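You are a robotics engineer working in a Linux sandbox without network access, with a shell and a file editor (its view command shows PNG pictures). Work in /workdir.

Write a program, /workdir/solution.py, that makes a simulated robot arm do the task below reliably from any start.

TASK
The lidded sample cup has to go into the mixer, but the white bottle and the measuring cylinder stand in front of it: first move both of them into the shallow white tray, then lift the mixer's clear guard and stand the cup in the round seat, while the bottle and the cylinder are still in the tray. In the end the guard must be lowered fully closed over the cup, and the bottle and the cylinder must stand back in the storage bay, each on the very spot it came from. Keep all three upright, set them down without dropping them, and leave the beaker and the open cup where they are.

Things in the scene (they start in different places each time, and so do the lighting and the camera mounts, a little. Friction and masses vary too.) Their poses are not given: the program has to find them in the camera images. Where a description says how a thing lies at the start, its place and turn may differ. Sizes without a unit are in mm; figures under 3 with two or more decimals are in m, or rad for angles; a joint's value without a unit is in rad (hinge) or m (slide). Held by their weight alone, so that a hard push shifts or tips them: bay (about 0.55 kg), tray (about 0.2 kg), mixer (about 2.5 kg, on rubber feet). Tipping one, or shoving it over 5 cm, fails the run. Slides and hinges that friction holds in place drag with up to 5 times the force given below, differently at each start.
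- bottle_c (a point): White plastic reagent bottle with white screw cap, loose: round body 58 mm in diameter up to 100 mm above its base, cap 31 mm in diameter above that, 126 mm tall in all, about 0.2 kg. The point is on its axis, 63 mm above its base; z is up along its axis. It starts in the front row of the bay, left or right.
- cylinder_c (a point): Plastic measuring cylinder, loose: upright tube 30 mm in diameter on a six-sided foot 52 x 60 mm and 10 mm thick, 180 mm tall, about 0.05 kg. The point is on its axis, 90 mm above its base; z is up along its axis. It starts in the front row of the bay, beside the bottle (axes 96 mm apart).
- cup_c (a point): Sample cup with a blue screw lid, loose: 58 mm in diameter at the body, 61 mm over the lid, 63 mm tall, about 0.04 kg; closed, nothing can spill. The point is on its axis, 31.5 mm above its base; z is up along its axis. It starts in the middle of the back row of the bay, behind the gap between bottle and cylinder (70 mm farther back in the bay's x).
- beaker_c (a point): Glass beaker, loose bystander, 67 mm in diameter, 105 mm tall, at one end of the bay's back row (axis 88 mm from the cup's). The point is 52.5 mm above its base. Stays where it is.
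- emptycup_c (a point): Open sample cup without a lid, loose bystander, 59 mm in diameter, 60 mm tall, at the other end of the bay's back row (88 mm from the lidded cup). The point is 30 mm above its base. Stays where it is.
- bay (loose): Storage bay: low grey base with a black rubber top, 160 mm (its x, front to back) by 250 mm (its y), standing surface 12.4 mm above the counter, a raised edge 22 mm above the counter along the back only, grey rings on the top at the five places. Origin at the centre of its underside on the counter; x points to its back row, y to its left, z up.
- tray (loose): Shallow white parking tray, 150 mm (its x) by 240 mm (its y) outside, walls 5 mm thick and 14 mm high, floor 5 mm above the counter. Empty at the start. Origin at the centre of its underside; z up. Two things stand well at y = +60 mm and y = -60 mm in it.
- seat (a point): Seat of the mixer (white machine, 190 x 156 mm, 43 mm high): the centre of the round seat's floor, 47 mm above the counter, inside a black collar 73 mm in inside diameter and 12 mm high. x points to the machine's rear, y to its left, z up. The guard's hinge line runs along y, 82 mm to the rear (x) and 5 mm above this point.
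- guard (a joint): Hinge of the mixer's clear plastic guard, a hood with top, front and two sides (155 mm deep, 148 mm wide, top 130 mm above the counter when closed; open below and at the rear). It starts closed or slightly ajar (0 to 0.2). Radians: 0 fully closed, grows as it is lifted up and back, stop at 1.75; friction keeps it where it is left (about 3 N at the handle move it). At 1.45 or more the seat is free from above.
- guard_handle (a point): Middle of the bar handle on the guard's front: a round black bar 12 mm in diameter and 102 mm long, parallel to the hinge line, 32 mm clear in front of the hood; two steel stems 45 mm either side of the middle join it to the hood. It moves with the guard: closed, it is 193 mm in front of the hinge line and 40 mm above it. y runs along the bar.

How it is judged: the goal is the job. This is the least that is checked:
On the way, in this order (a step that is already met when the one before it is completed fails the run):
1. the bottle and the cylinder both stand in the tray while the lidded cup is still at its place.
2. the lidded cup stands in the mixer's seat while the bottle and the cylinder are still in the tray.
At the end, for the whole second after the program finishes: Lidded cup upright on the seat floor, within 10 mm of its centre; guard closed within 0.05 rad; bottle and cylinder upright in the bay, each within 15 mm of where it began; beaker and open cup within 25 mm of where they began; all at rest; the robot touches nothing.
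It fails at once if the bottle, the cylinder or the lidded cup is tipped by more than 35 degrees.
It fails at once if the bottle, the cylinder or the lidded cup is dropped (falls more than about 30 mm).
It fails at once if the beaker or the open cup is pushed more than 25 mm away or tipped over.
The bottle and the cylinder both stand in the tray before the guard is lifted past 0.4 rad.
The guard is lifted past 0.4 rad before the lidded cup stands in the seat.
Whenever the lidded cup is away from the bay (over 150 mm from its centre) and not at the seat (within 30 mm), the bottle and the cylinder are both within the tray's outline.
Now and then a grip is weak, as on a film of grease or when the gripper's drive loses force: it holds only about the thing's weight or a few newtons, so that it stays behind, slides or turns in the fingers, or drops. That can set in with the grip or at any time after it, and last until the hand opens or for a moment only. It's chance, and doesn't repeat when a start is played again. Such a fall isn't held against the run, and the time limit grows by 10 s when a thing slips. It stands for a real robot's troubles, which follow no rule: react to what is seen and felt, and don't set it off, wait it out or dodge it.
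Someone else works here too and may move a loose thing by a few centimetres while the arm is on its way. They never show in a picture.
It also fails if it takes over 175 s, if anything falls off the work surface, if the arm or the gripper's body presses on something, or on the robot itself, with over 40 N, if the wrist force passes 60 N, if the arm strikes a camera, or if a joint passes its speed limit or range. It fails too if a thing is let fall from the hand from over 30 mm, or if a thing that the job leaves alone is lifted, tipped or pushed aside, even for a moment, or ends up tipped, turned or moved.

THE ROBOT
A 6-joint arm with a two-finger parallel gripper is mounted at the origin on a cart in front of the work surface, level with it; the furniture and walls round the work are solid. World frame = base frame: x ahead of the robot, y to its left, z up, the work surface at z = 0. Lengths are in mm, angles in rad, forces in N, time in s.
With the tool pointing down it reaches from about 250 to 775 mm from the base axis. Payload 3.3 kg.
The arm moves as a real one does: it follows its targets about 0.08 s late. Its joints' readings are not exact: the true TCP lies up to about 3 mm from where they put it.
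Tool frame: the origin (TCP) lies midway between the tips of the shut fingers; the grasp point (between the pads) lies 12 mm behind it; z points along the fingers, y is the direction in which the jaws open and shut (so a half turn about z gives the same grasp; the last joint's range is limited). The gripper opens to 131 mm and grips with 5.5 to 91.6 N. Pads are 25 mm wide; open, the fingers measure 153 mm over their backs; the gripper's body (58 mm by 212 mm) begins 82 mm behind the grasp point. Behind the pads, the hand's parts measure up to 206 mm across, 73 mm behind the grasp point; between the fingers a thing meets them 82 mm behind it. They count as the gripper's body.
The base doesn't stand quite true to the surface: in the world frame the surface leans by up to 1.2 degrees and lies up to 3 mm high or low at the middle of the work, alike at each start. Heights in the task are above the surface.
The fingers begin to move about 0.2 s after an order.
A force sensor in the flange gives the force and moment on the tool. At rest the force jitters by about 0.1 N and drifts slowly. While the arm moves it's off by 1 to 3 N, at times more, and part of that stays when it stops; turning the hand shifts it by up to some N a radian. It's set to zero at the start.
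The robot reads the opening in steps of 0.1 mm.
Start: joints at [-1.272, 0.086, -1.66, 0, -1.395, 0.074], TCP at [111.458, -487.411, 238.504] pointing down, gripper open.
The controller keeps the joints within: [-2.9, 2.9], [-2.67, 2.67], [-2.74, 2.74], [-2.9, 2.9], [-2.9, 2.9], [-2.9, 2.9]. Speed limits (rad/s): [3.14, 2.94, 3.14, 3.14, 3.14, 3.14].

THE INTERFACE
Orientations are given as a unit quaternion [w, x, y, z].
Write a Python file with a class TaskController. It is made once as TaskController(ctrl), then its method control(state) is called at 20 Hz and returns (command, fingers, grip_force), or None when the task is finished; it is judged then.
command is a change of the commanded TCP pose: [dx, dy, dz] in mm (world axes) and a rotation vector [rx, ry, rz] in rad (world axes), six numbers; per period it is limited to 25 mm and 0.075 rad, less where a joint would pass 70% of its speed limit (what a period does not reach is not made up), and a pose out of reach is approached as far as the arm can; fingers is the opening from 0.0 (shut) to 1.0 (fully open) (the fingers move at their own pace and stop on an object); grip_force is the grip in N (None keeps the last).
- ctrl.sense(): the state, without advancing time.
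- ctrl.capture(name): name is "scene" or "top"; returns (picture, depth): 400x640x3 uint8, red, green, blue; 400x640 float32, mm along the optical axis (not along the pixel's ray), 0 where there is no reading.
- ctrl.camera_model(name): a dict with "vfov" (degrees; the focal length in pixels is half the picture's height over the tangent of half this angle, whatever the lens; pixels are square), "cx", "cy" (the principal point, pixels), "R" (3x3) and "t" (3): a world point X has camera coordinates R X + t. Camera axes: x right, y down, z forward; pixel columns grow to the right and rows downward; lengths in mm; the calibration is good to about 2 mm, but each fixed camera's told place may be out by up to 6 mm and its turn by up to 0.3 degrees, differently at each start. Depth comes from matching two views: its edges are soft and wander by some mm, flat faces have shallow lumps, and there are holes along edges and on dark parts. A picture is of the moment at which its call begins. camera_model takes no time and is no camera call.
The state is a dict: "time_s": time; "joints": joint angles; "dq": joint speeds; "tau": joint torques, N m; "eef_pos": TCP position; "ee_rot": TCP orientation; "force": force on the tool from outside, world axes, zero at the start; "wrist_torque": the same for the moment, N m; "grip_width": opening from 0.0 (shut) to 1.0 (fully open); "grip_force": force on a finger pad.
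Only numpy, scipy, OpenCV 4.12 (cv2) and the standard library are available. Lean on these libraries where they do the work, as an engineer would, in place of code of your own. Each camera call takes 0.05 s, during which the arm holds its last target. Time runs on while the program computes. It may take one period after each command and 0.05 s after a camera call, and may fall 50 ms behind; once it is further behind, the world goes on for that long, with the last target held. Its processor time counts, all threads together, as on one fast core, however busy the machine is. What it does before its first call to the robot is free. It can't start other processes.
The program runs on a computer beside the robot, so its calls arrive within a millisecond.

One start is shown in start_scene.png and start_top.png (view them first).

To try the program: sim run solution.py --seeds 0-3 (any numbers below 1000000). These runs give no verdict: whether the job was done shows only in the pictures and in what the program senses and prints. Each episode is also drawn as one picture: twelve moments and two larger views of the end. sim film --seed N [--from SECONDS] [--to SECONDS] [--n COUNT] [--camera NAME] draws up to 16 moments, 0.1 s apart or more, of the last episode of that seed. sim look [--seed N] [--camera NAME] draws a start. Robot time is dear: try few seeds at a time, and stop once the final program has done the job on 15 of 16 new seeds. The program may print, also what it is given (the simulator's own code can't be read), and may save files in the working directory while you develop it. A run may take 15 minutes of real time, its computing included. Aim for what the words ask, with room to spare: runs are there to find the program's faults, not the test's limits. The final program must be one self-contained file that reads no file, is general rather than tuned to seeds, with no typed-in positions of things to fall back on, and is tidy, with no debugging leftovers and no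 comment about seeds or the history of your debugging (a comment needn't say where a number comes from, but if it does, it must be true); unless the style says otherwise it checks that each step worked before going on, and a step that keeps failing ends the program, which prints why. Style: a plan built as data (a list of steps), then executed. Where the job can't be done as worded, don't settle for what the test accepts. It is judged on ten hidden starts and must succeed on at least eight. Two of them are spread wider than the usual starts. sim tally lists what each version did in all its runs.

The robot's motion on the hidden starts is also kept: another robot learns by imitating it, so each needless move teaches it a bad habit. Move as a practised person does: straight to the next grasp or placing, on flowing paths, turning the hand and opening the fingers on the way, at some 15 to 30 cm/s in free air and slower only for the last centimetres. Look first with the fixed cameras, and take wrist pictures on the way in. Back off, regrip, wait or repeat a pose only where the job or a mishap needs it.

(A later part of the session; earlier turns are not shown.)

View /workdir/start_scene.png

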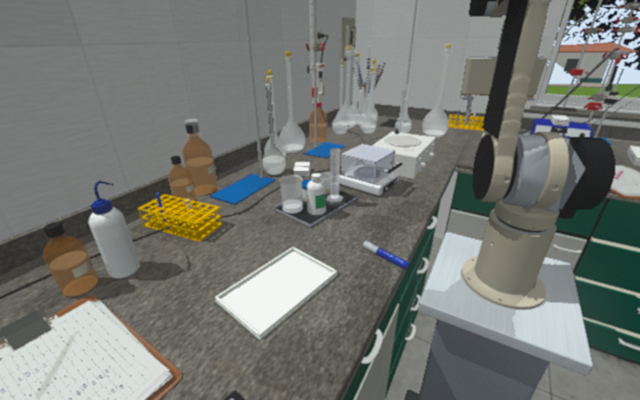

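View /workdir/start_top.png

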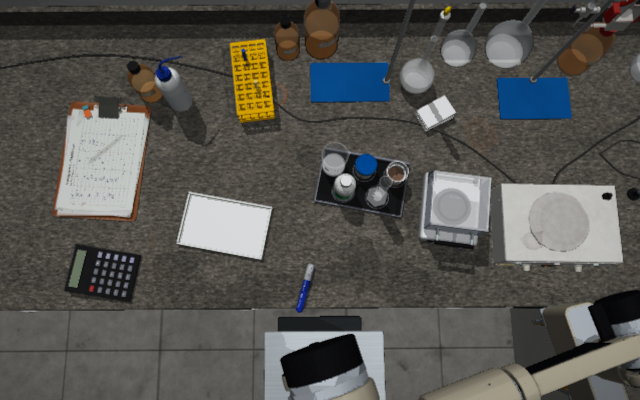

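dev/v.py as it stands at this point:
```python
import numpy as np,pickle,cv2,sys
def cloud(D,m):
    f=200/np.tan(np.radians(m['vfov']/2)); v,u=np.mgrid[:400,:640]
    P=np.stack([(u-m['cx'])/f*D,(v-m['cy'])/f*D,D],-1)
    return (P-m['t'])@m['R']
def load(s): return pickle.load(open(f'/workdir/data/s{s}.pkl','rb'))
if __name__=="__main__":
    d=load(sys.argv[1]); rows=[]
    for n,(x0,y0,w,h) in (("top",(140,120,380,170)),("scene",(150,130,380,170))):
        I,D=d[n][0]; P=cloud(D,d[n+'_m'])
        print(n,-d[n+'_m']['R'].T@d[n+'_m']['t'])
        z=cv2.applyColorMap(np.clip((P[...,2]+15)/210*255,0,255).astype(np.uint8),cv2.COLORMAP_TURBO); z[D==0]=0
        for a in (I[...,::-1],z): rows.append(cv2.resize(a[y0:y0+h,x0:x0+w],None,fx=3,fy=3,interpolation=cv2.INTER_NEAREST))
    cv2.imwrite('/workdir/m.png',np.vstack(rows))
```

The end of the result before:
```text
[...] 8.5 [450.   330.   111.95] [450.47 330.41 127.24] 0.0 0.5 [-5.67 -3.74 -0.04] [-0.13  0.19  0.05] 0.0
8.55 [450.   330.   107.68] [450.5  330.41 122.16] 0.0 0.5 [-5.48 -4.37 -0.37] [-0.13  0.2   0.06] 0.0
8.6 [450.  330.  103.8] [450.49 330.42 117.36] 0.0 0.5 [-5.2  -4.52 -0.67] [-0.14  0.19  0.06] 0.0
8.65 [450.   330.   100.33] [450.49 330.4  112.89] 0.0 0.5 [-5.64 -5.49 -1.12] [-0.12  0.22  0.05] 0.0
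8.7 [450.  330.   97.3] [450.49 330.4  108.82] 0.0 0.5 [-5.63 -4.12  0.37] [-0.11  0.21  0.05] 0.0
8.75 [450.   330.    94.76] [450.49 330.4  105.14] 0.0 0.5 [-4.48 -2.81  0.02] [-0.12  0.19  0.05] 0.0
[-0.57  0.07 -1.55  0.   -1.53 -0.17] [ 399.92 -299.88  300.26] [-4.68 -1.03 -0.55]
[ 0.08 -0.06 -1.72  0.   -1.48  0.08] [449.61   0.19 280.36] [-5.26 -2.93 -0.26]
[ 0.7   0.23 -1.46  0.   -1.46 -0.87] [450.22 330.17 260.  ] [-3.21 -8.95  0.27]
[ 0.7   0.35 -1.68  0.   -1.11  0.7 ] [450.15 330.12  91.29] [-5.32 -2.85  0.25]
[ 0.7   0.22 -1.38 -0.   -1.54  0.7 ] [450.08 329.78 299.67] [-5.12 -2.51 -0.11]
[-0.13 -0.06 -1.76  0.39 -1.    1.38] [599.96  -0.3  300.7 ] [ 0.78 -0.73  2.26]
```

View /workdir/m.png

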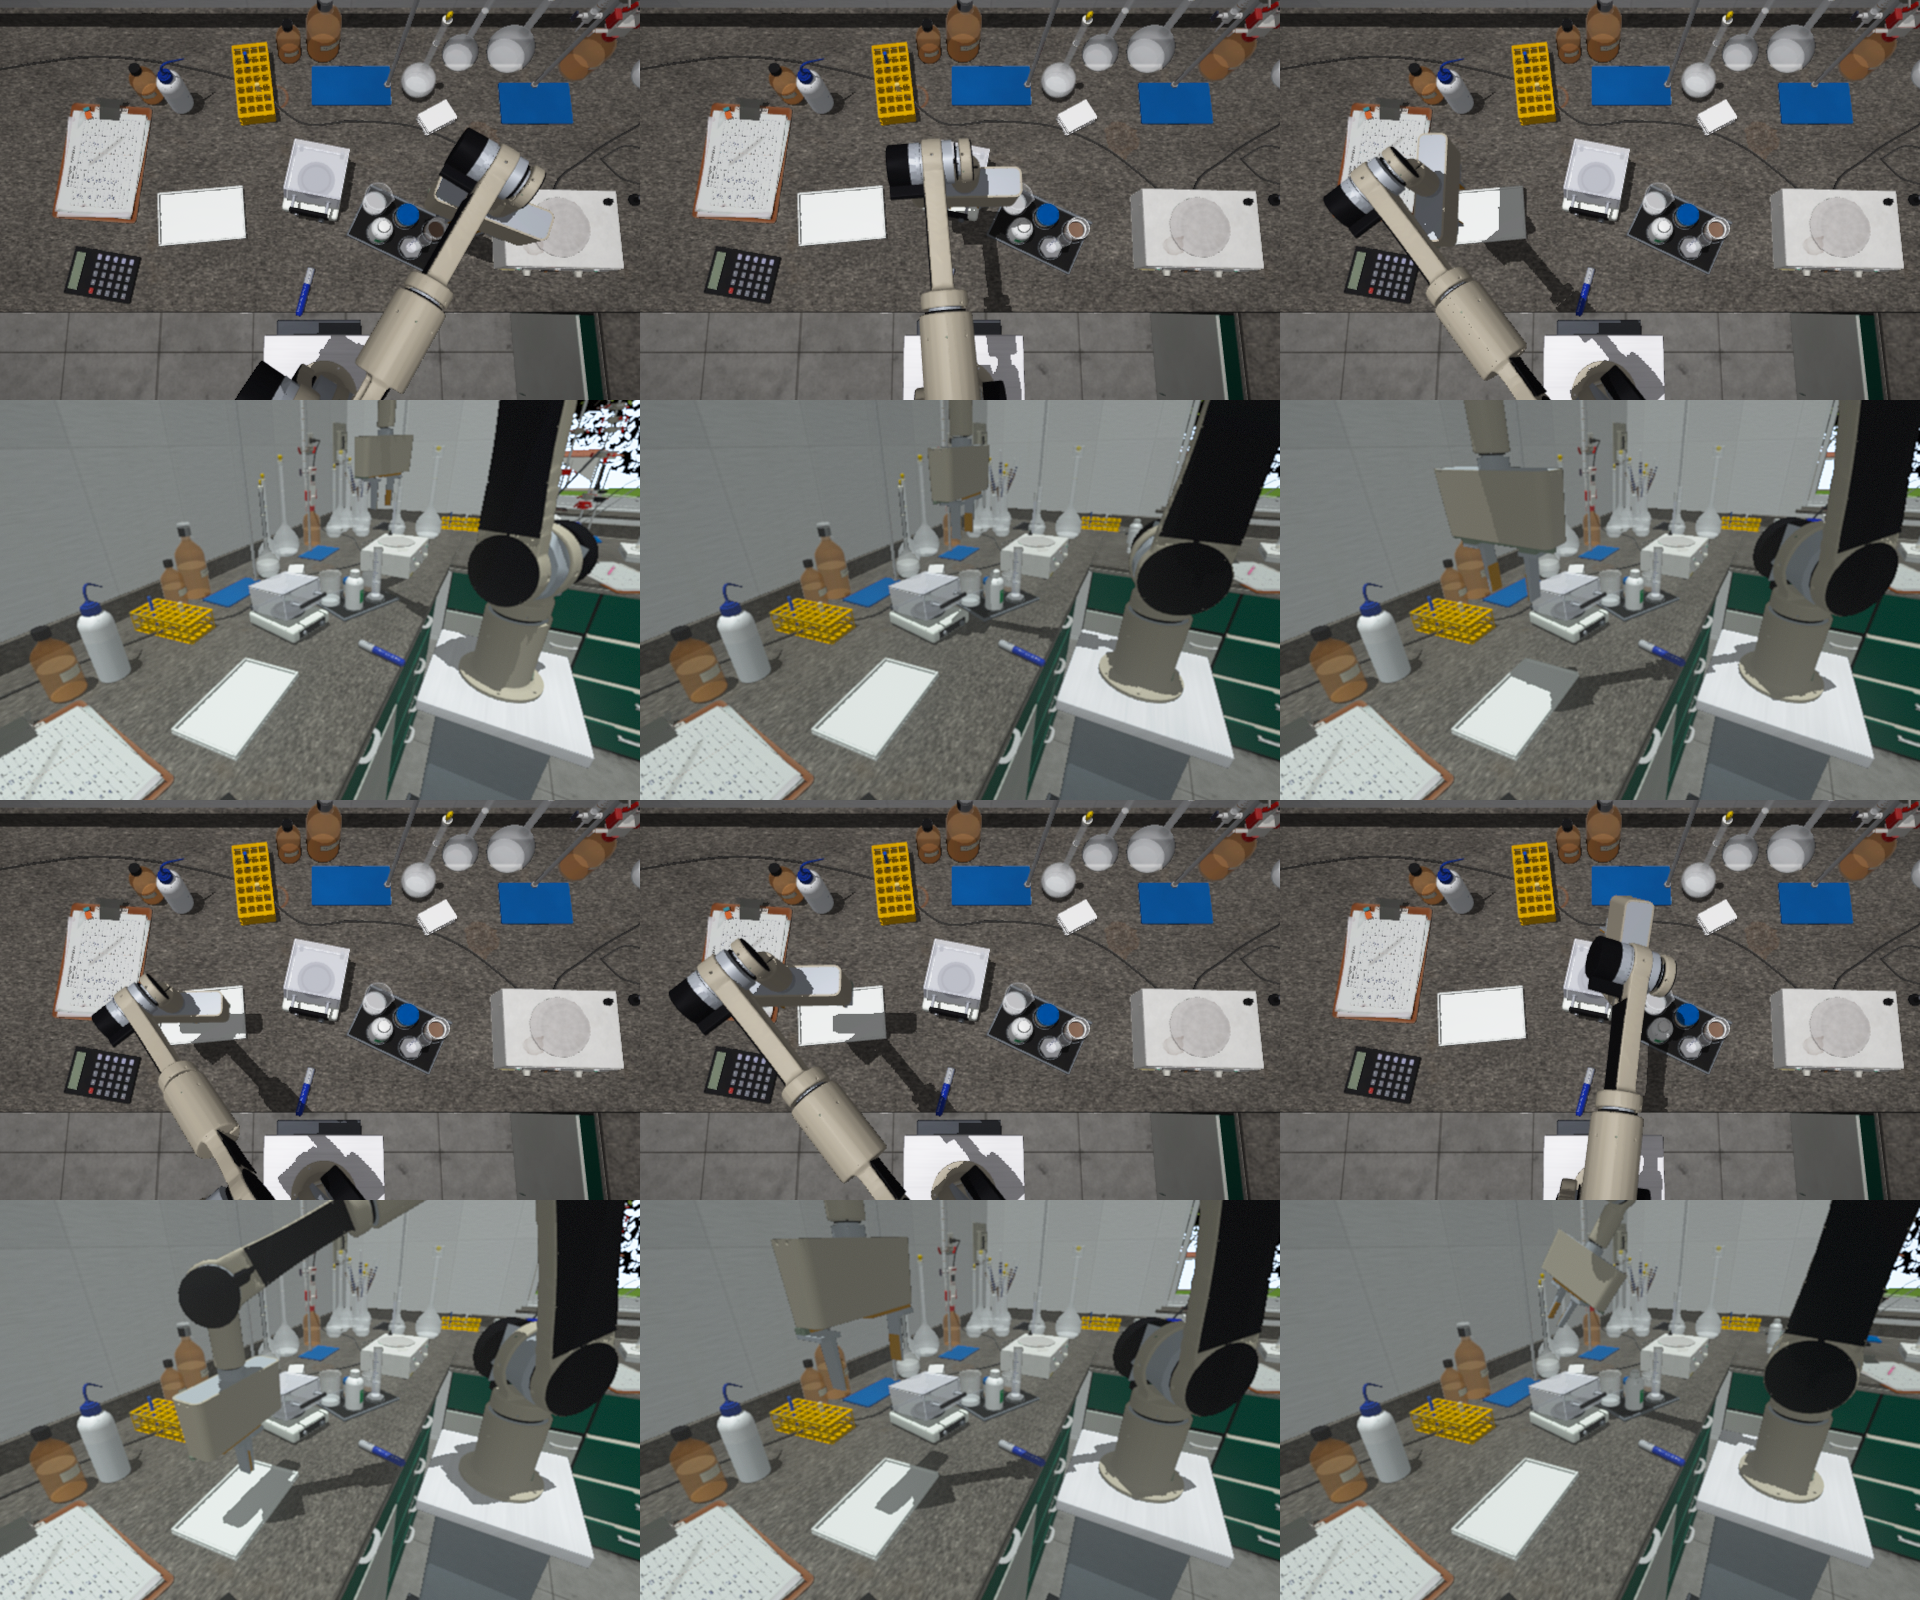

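```bash
cd /workdir; cat > dev/k.py <<'E'
from v import *
from scipy.spatial.transform import Rotation as Ro
from scipy.optimize import least_squares
np.set_printoptions(precision=3,suppress=True,linewidth=170)
log,pics,mt,ms=pickle.load(open('/workdir/data/probe.pkl','rb'))
Q=np.array([l[0]['joints'] for l in log]);P=np.array([l[0]['eef_pos'] for l in log]);R=Ro.from_quat([l[0]['ee_rot'] for l in log],scalar_first=True)
import itertools
best=[]
for sg in itertools.product((1,-1),repeat=5):
    Rs=[Ro.from_euler('z',Q[:,0])]
    for ax,s,j in zip('yyzyz',sg,range(1,6)): Rs.append(Rs[-1]*Ro.from_euler(ax,s*Q[:,j]))
    E=Rs[-1].inv()*R; best.append(((E*E[0].inv()).magnitude().max(),sg,Rs,E[0]))
best.sort(key=lambda b:b[0]); e,sg,Rs,E0=best[0]; print(e,sg,E0.as_matrix())
M=[r.as_matrix() for r in Rs]
cols=[M[0][:,:,2],M[0][:,:,0],M[0][:,:,1],M[1][:,:,2],M[1][:,:,0],M[2][:,:,2],M[2][:,:,0],M[3][:,:,1],M[4][:,:,2],M[4][:,:,0]]
A=np.stack(cols,-1).reshape(-1,len(cols)); c=np.linalg.lstsq(A,P.ravel(),rcond=None)[0]; print(c,abs(A@c-P.ravel()).max())
rows=[]
for st,top,sc in pics:
    Rt=Ro.from_quat(st['ee_rot'],scalar_first=True).as_matrix(); ims=[np.zeros((600,320,3),np.uint8) for _ in range(3)]
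    for (I,D),m,col in ((top,mt,(0,255,255)),(sc,ms,(255,255,255))):
        L=(cloud(D,m)[D>0]-st['eef_pos'])@Rt; L=L[(abs(L[:,0])<70)&(abs(L[:,1])<150)&(L[:,2]>-290)&(L[:,2]<10)]
        for x,y,z in L:
            ims[0][int(590+2*z-20+10)%600,int(160+y)]=col
            ims[1][int(590+2*z-20+10)%600,int(160+2*x)]=col
            if -215<z<-100: ims[2][int(300+2*y)%600,int(160+2*x)]=col
    cv2.rectangle(ims[2],(160-58,300-212),(160+58,300+212),(0,0,255))
    for z in (0,-94,-200): cv2.line(ims[0],(0,580+2*z),(320,580+2*z),(0,0,255))
    rows.append(np.hstack(ims))
cv2.imwrite('/workdir/m.png',np.vstack([np.hstack(rows[i:i+2]) for i in (0,2,4)]))
E
python3 dev/k.py
```

View /workdir/m.png

```text
7.82853890799319e-16 (1, -1, 1, -1, 1) [[-1.  0.  0.]
 [-0. -1. -0.]
 [ 0. -0.  1.]]
[278.99  -0.    13.48 391.76  -0.   472.2   -0.   -50.44 348.3   -0.  ] 5.684341886080801e-13
```

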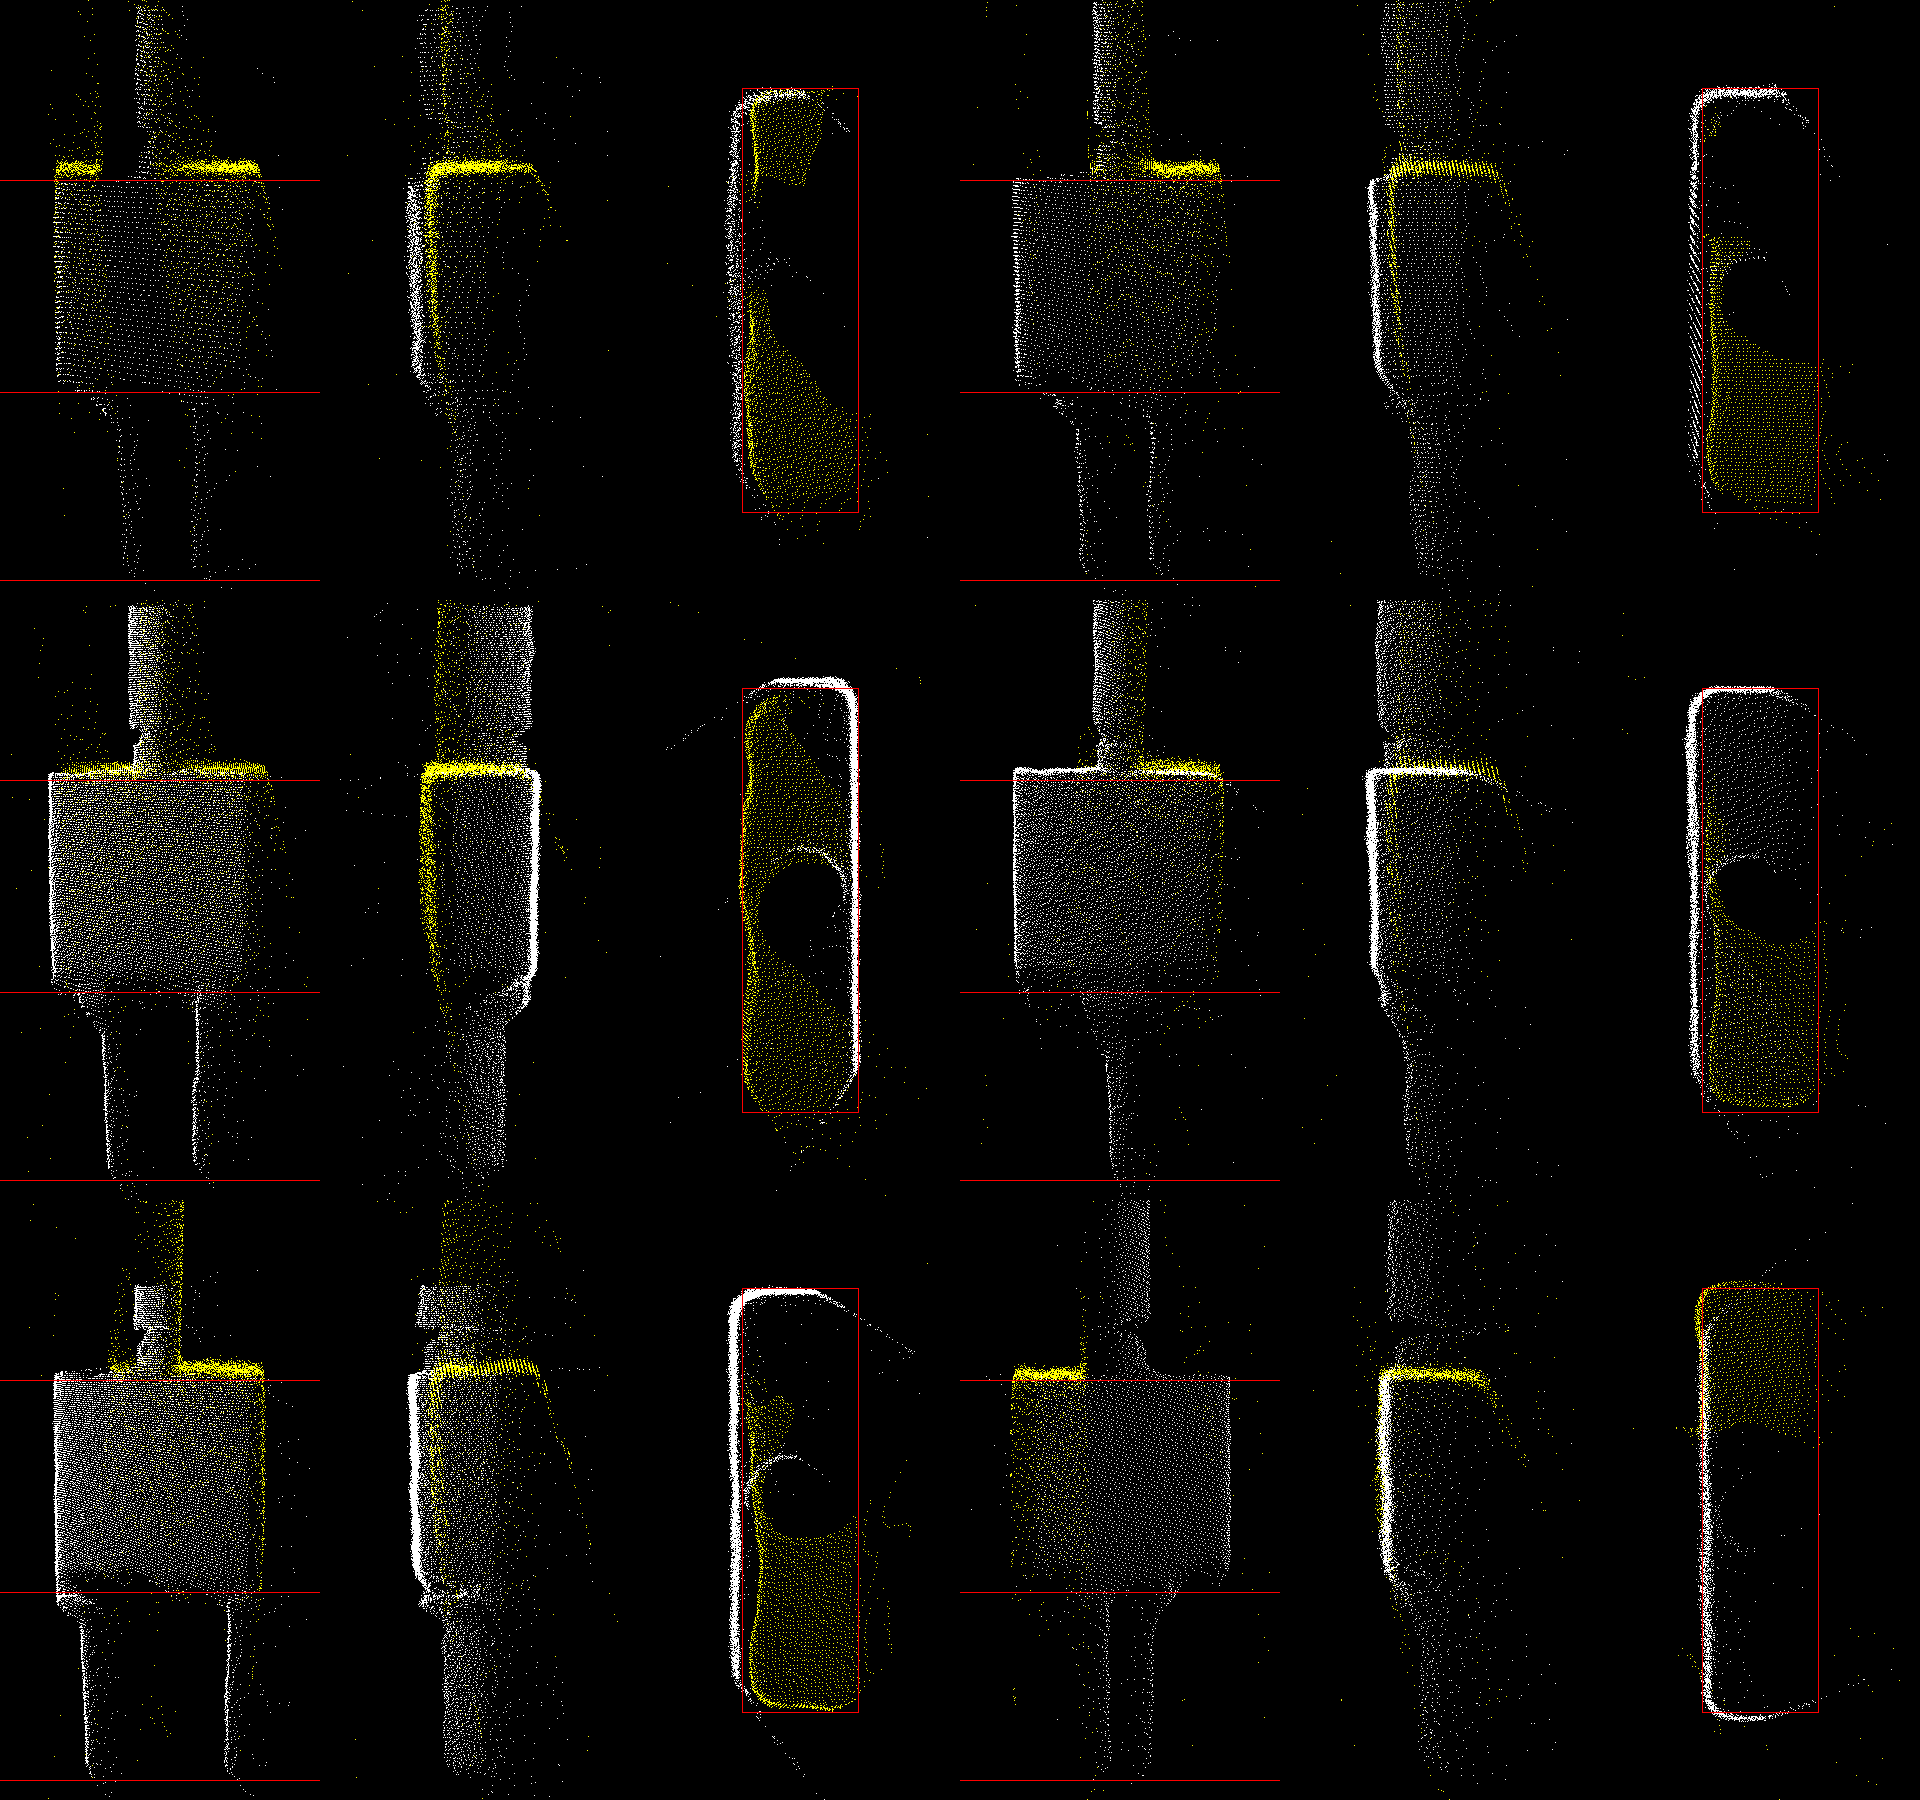

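```bash
cd /workdir; cat > dev/o.py <<'E'
from v import *
np.set_printoptions(precision=1,suppress=True,linewidth=170)
def plane(P,D):
    m=(D>0)&(P[...,0]>260)&(P[...,0]<720)&(abs(P[...,1])<500)&(abs(P[...,2])<25)
    Q=P[m]; M=np.c_[Q[:,0],Q[:,1],np.ones(len(Q))]; k=np.ones(len(Q),bool)
    for t in (10,6,5,5,5):
        c=np.linalg.lstsq(M[k],Q[k,2],rcond=None)[0]; k=abs(Q[:,2]-M@c)<t
    return c
def ortho(I,m,c,X,Y,h=0):
    f=200/np.tan(np.radians(m['vfov']/2))
    W=np.stack([X,Y,c[0]*X+c[1]*Y+c[2]+h],-1)@m['R'].T+m['t']
    return cv2.remap(I,(f*W[...,0]/W[...,2]+m['cx']).astype('f4'),(f*W[...,1]/W[...,2]+m['cy']).astype('f4'),cv2.INTER_CUBIC)
if __name__=="__main__":
  X,Y=np.meshgrid(np.arange(900,180,-2.),np.arange(700,-600,-2.),indexing='ij')
  rows=[]
  for s in (0,8,20):
    d=load(s); G=[];K=[];row=[]
    for n in ('top','scene'):
        I,D=d[n][0]; P=cloud(D,d[n+'_m']); c=plane(P,D)
        H=(P[...,2]-c[0]*P[...,0]-c[1]*P[...,1]-c[2]).astype('f4')
        o=ortho(I,d[n+'_m'],c,X,Y); row.append(o[...,::-1])
        k=ortho((abs(cv2.medianBlur(H,5))<5).astype('f4'),d[n+'_m'],c,X,Y)>0.99
        g=np.log(o.mean(2).astype('f4')+10); g=cv2.GaussianBlur(g,(0,0),1)-cv2.GaussianBlur(g,(0,0),4)
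        k=cv2.erode(k.astype('u1'),np.ones((9,9)))
        G.append(np.clip(g,-.05,.05)*k);K.append(k)
    rows.append(np.hstack(row+[np.dstack([G[0],G[1],G[1]]).__mul__(2500).__add__(128).astype('u1')]))
    print(s)
    for i in range(30,300,50):
        l=''
        for j in range(10,580,60):
            T=G[1][i:i+50,j:j+60]
            if (K[1]*K[0])[i:i+50,j:j+60].mean()<.4: l+=' '*17; continue
            r=cv2.matchTemplate(G[0][i-10:i+60,j-10:j+70],T,cv2.TM_CCORR_NORMED); _,v,_,(u,w)=cv2.minMaxLoc(r)
            if 0<u<20 and 0<w<20:
                u,w=u+(r[w,u-1]-r[w,u+1])/2/(r[w,u-1]+r[w,u+1]-2*v),w+(r[w-1,u]-r[w+1,u])/2/(r[w-1,u]+r[w+1,u]-2*v)
            l+='%5.1f %5.1f %.2f|'%(-2*(w-10),-2*(u-10),v)
        print(l)
  cv2.imwrite('/workdir/m.png',np.vstack(rows))
E
python3 dev/o.py
```

View /workdir/m.png

```text
0
                                   12.4   0.7 0.82|                                                                                                                       
                  11.9   2.2 0.63| 12.0   0.8 0.82| 11.8   0.4 0.77| 11.6  -0.3 0.69|                                                                                     
                  11.4   1.8 0.78| 11.6   0.7 0.71| 11.2   0.3 0.69| 11.2  -0.1 0.57|                                                                                     
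                                                                     10.5   0.4 0.68|                                                                                     
                  10.4   1.9 0.65| 10.1   0.8 0.87| 10.3   0.6 0.89| 10.1   0.3 0.80| 10.1  -0.0 0.85|                                                                    
                                   10.1   1.0 0.91| 10.0   0.5 0.91|  9.9   0.1 0.86|                   9.6  -0.3 0.84|  9.5  -1.0 0.72|  9.7  -2.3 0.63|  9.9  -1.0 0.56|
8
                                                                                     -12.9   1.9 0.43|                                                                    
                  -8.0  -1.4 0.63|                                                                                                                        10.0 -20.0 0.18|
                                                                                                                                         -9.8   4.0 0.36|-14.2   8.2 0.33|
                                                                     -7.0  -0.8 0.75|                                                                                     
                  -6.0  -2.0 0.80| -6.0  -1.7 0.78| -6.3  -0.9 0.87| -6.4  -0.5 0.78| -6.5   0.3 0.83| -6.8   1.8 0.60|                                                   
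                                   -5.5  -1.5 0.93| -5.7  -0.8 0.90| -5.8  -0.2 0.92| -5.9   1.2 0.64| -6.1   1.2 0.83| -6.5   1.8 0.75| -6.0   1.6 0.59| -6.2   3.3 0.58|
20
                                                                                      -3.7  -2.6 0.28|                                                                    
                                                                                                                                                          -0.4  16.5 0.28|
                                                                                                                                          1.1  -0.8 0.47|                 
                                                                      0.0  -3.4 0.80|                   0.4  -2.0 0.72|                                                   
                                   -0.7  -4.5 0.79| -0.1  -3.8 0.89| -0.0  -3.0 0.84|  0.6  -3.3 0.77|  1.5  -2.8 0.72|                                                   
                                   -0.4  -4.8 0.89|  0.0  -4.2 0.91|  0.5  -3.7 0.95|  0.9  -2.1 0.67|  1.4  -1.5 0.79|  2.0  -2.3 0.73|  2.6  -1.8 0.62|  4.0  -1.2 0.47|
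```

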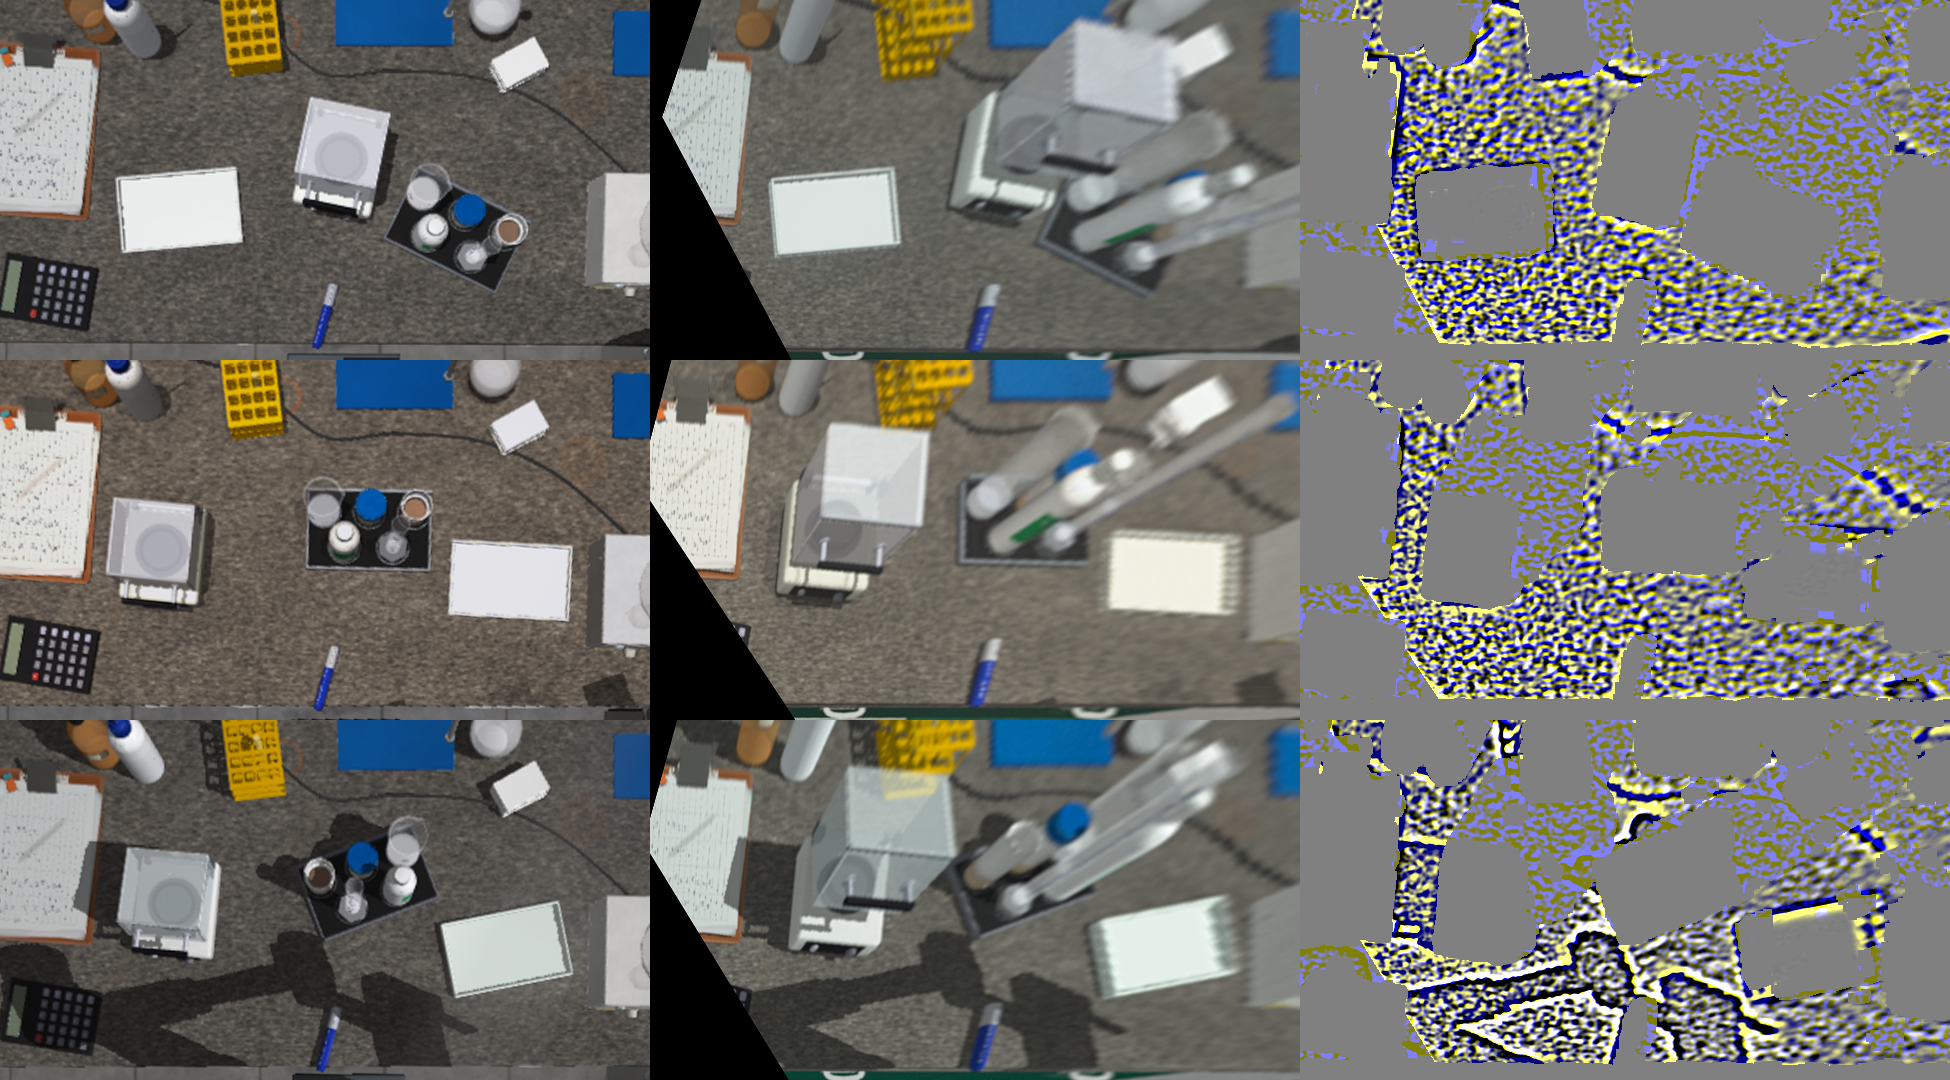

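```bash
cd /workdir; python3 - <<'E'
import sys; sys.path.insert(0,'dev')
from v import *
rows=[]
for grp in ([(0,317,180),(2,437,203),(4,447,230),(11,195,192)],[(20,183,192),(6,192,216),(7,291,158),(23,410,195)],[(0,400,228),(6,402,220),(20,320,175),(3,205,225)]):
    r=[]
    for s,u,v in grp:
        I=load(s)['top'][0][0][v-58:v+58,u-58:u+58,::-1]; r.append(cv2.resize(I,None,fx=4,fy=4,interpolation=cv2.INTER_CUBIC))
    rows.append(np.hstack(r))
r=[]
for s,u,v in [(8,230,280),(20,230,280),(3,300,190),(2,380,170)]:
    I=load(s)['scene'][0][0][v-116:v+116,u-116:u+116,::-1]; r.append(cv2.resize(I,None,fx=2,fy=2,interpolation=cv2.INTER_CUBIC))
rows.append(np.hstack(r))
cv2.imwrite('m.png',np.vstack(rows))
E
```

View /workdir/m.png

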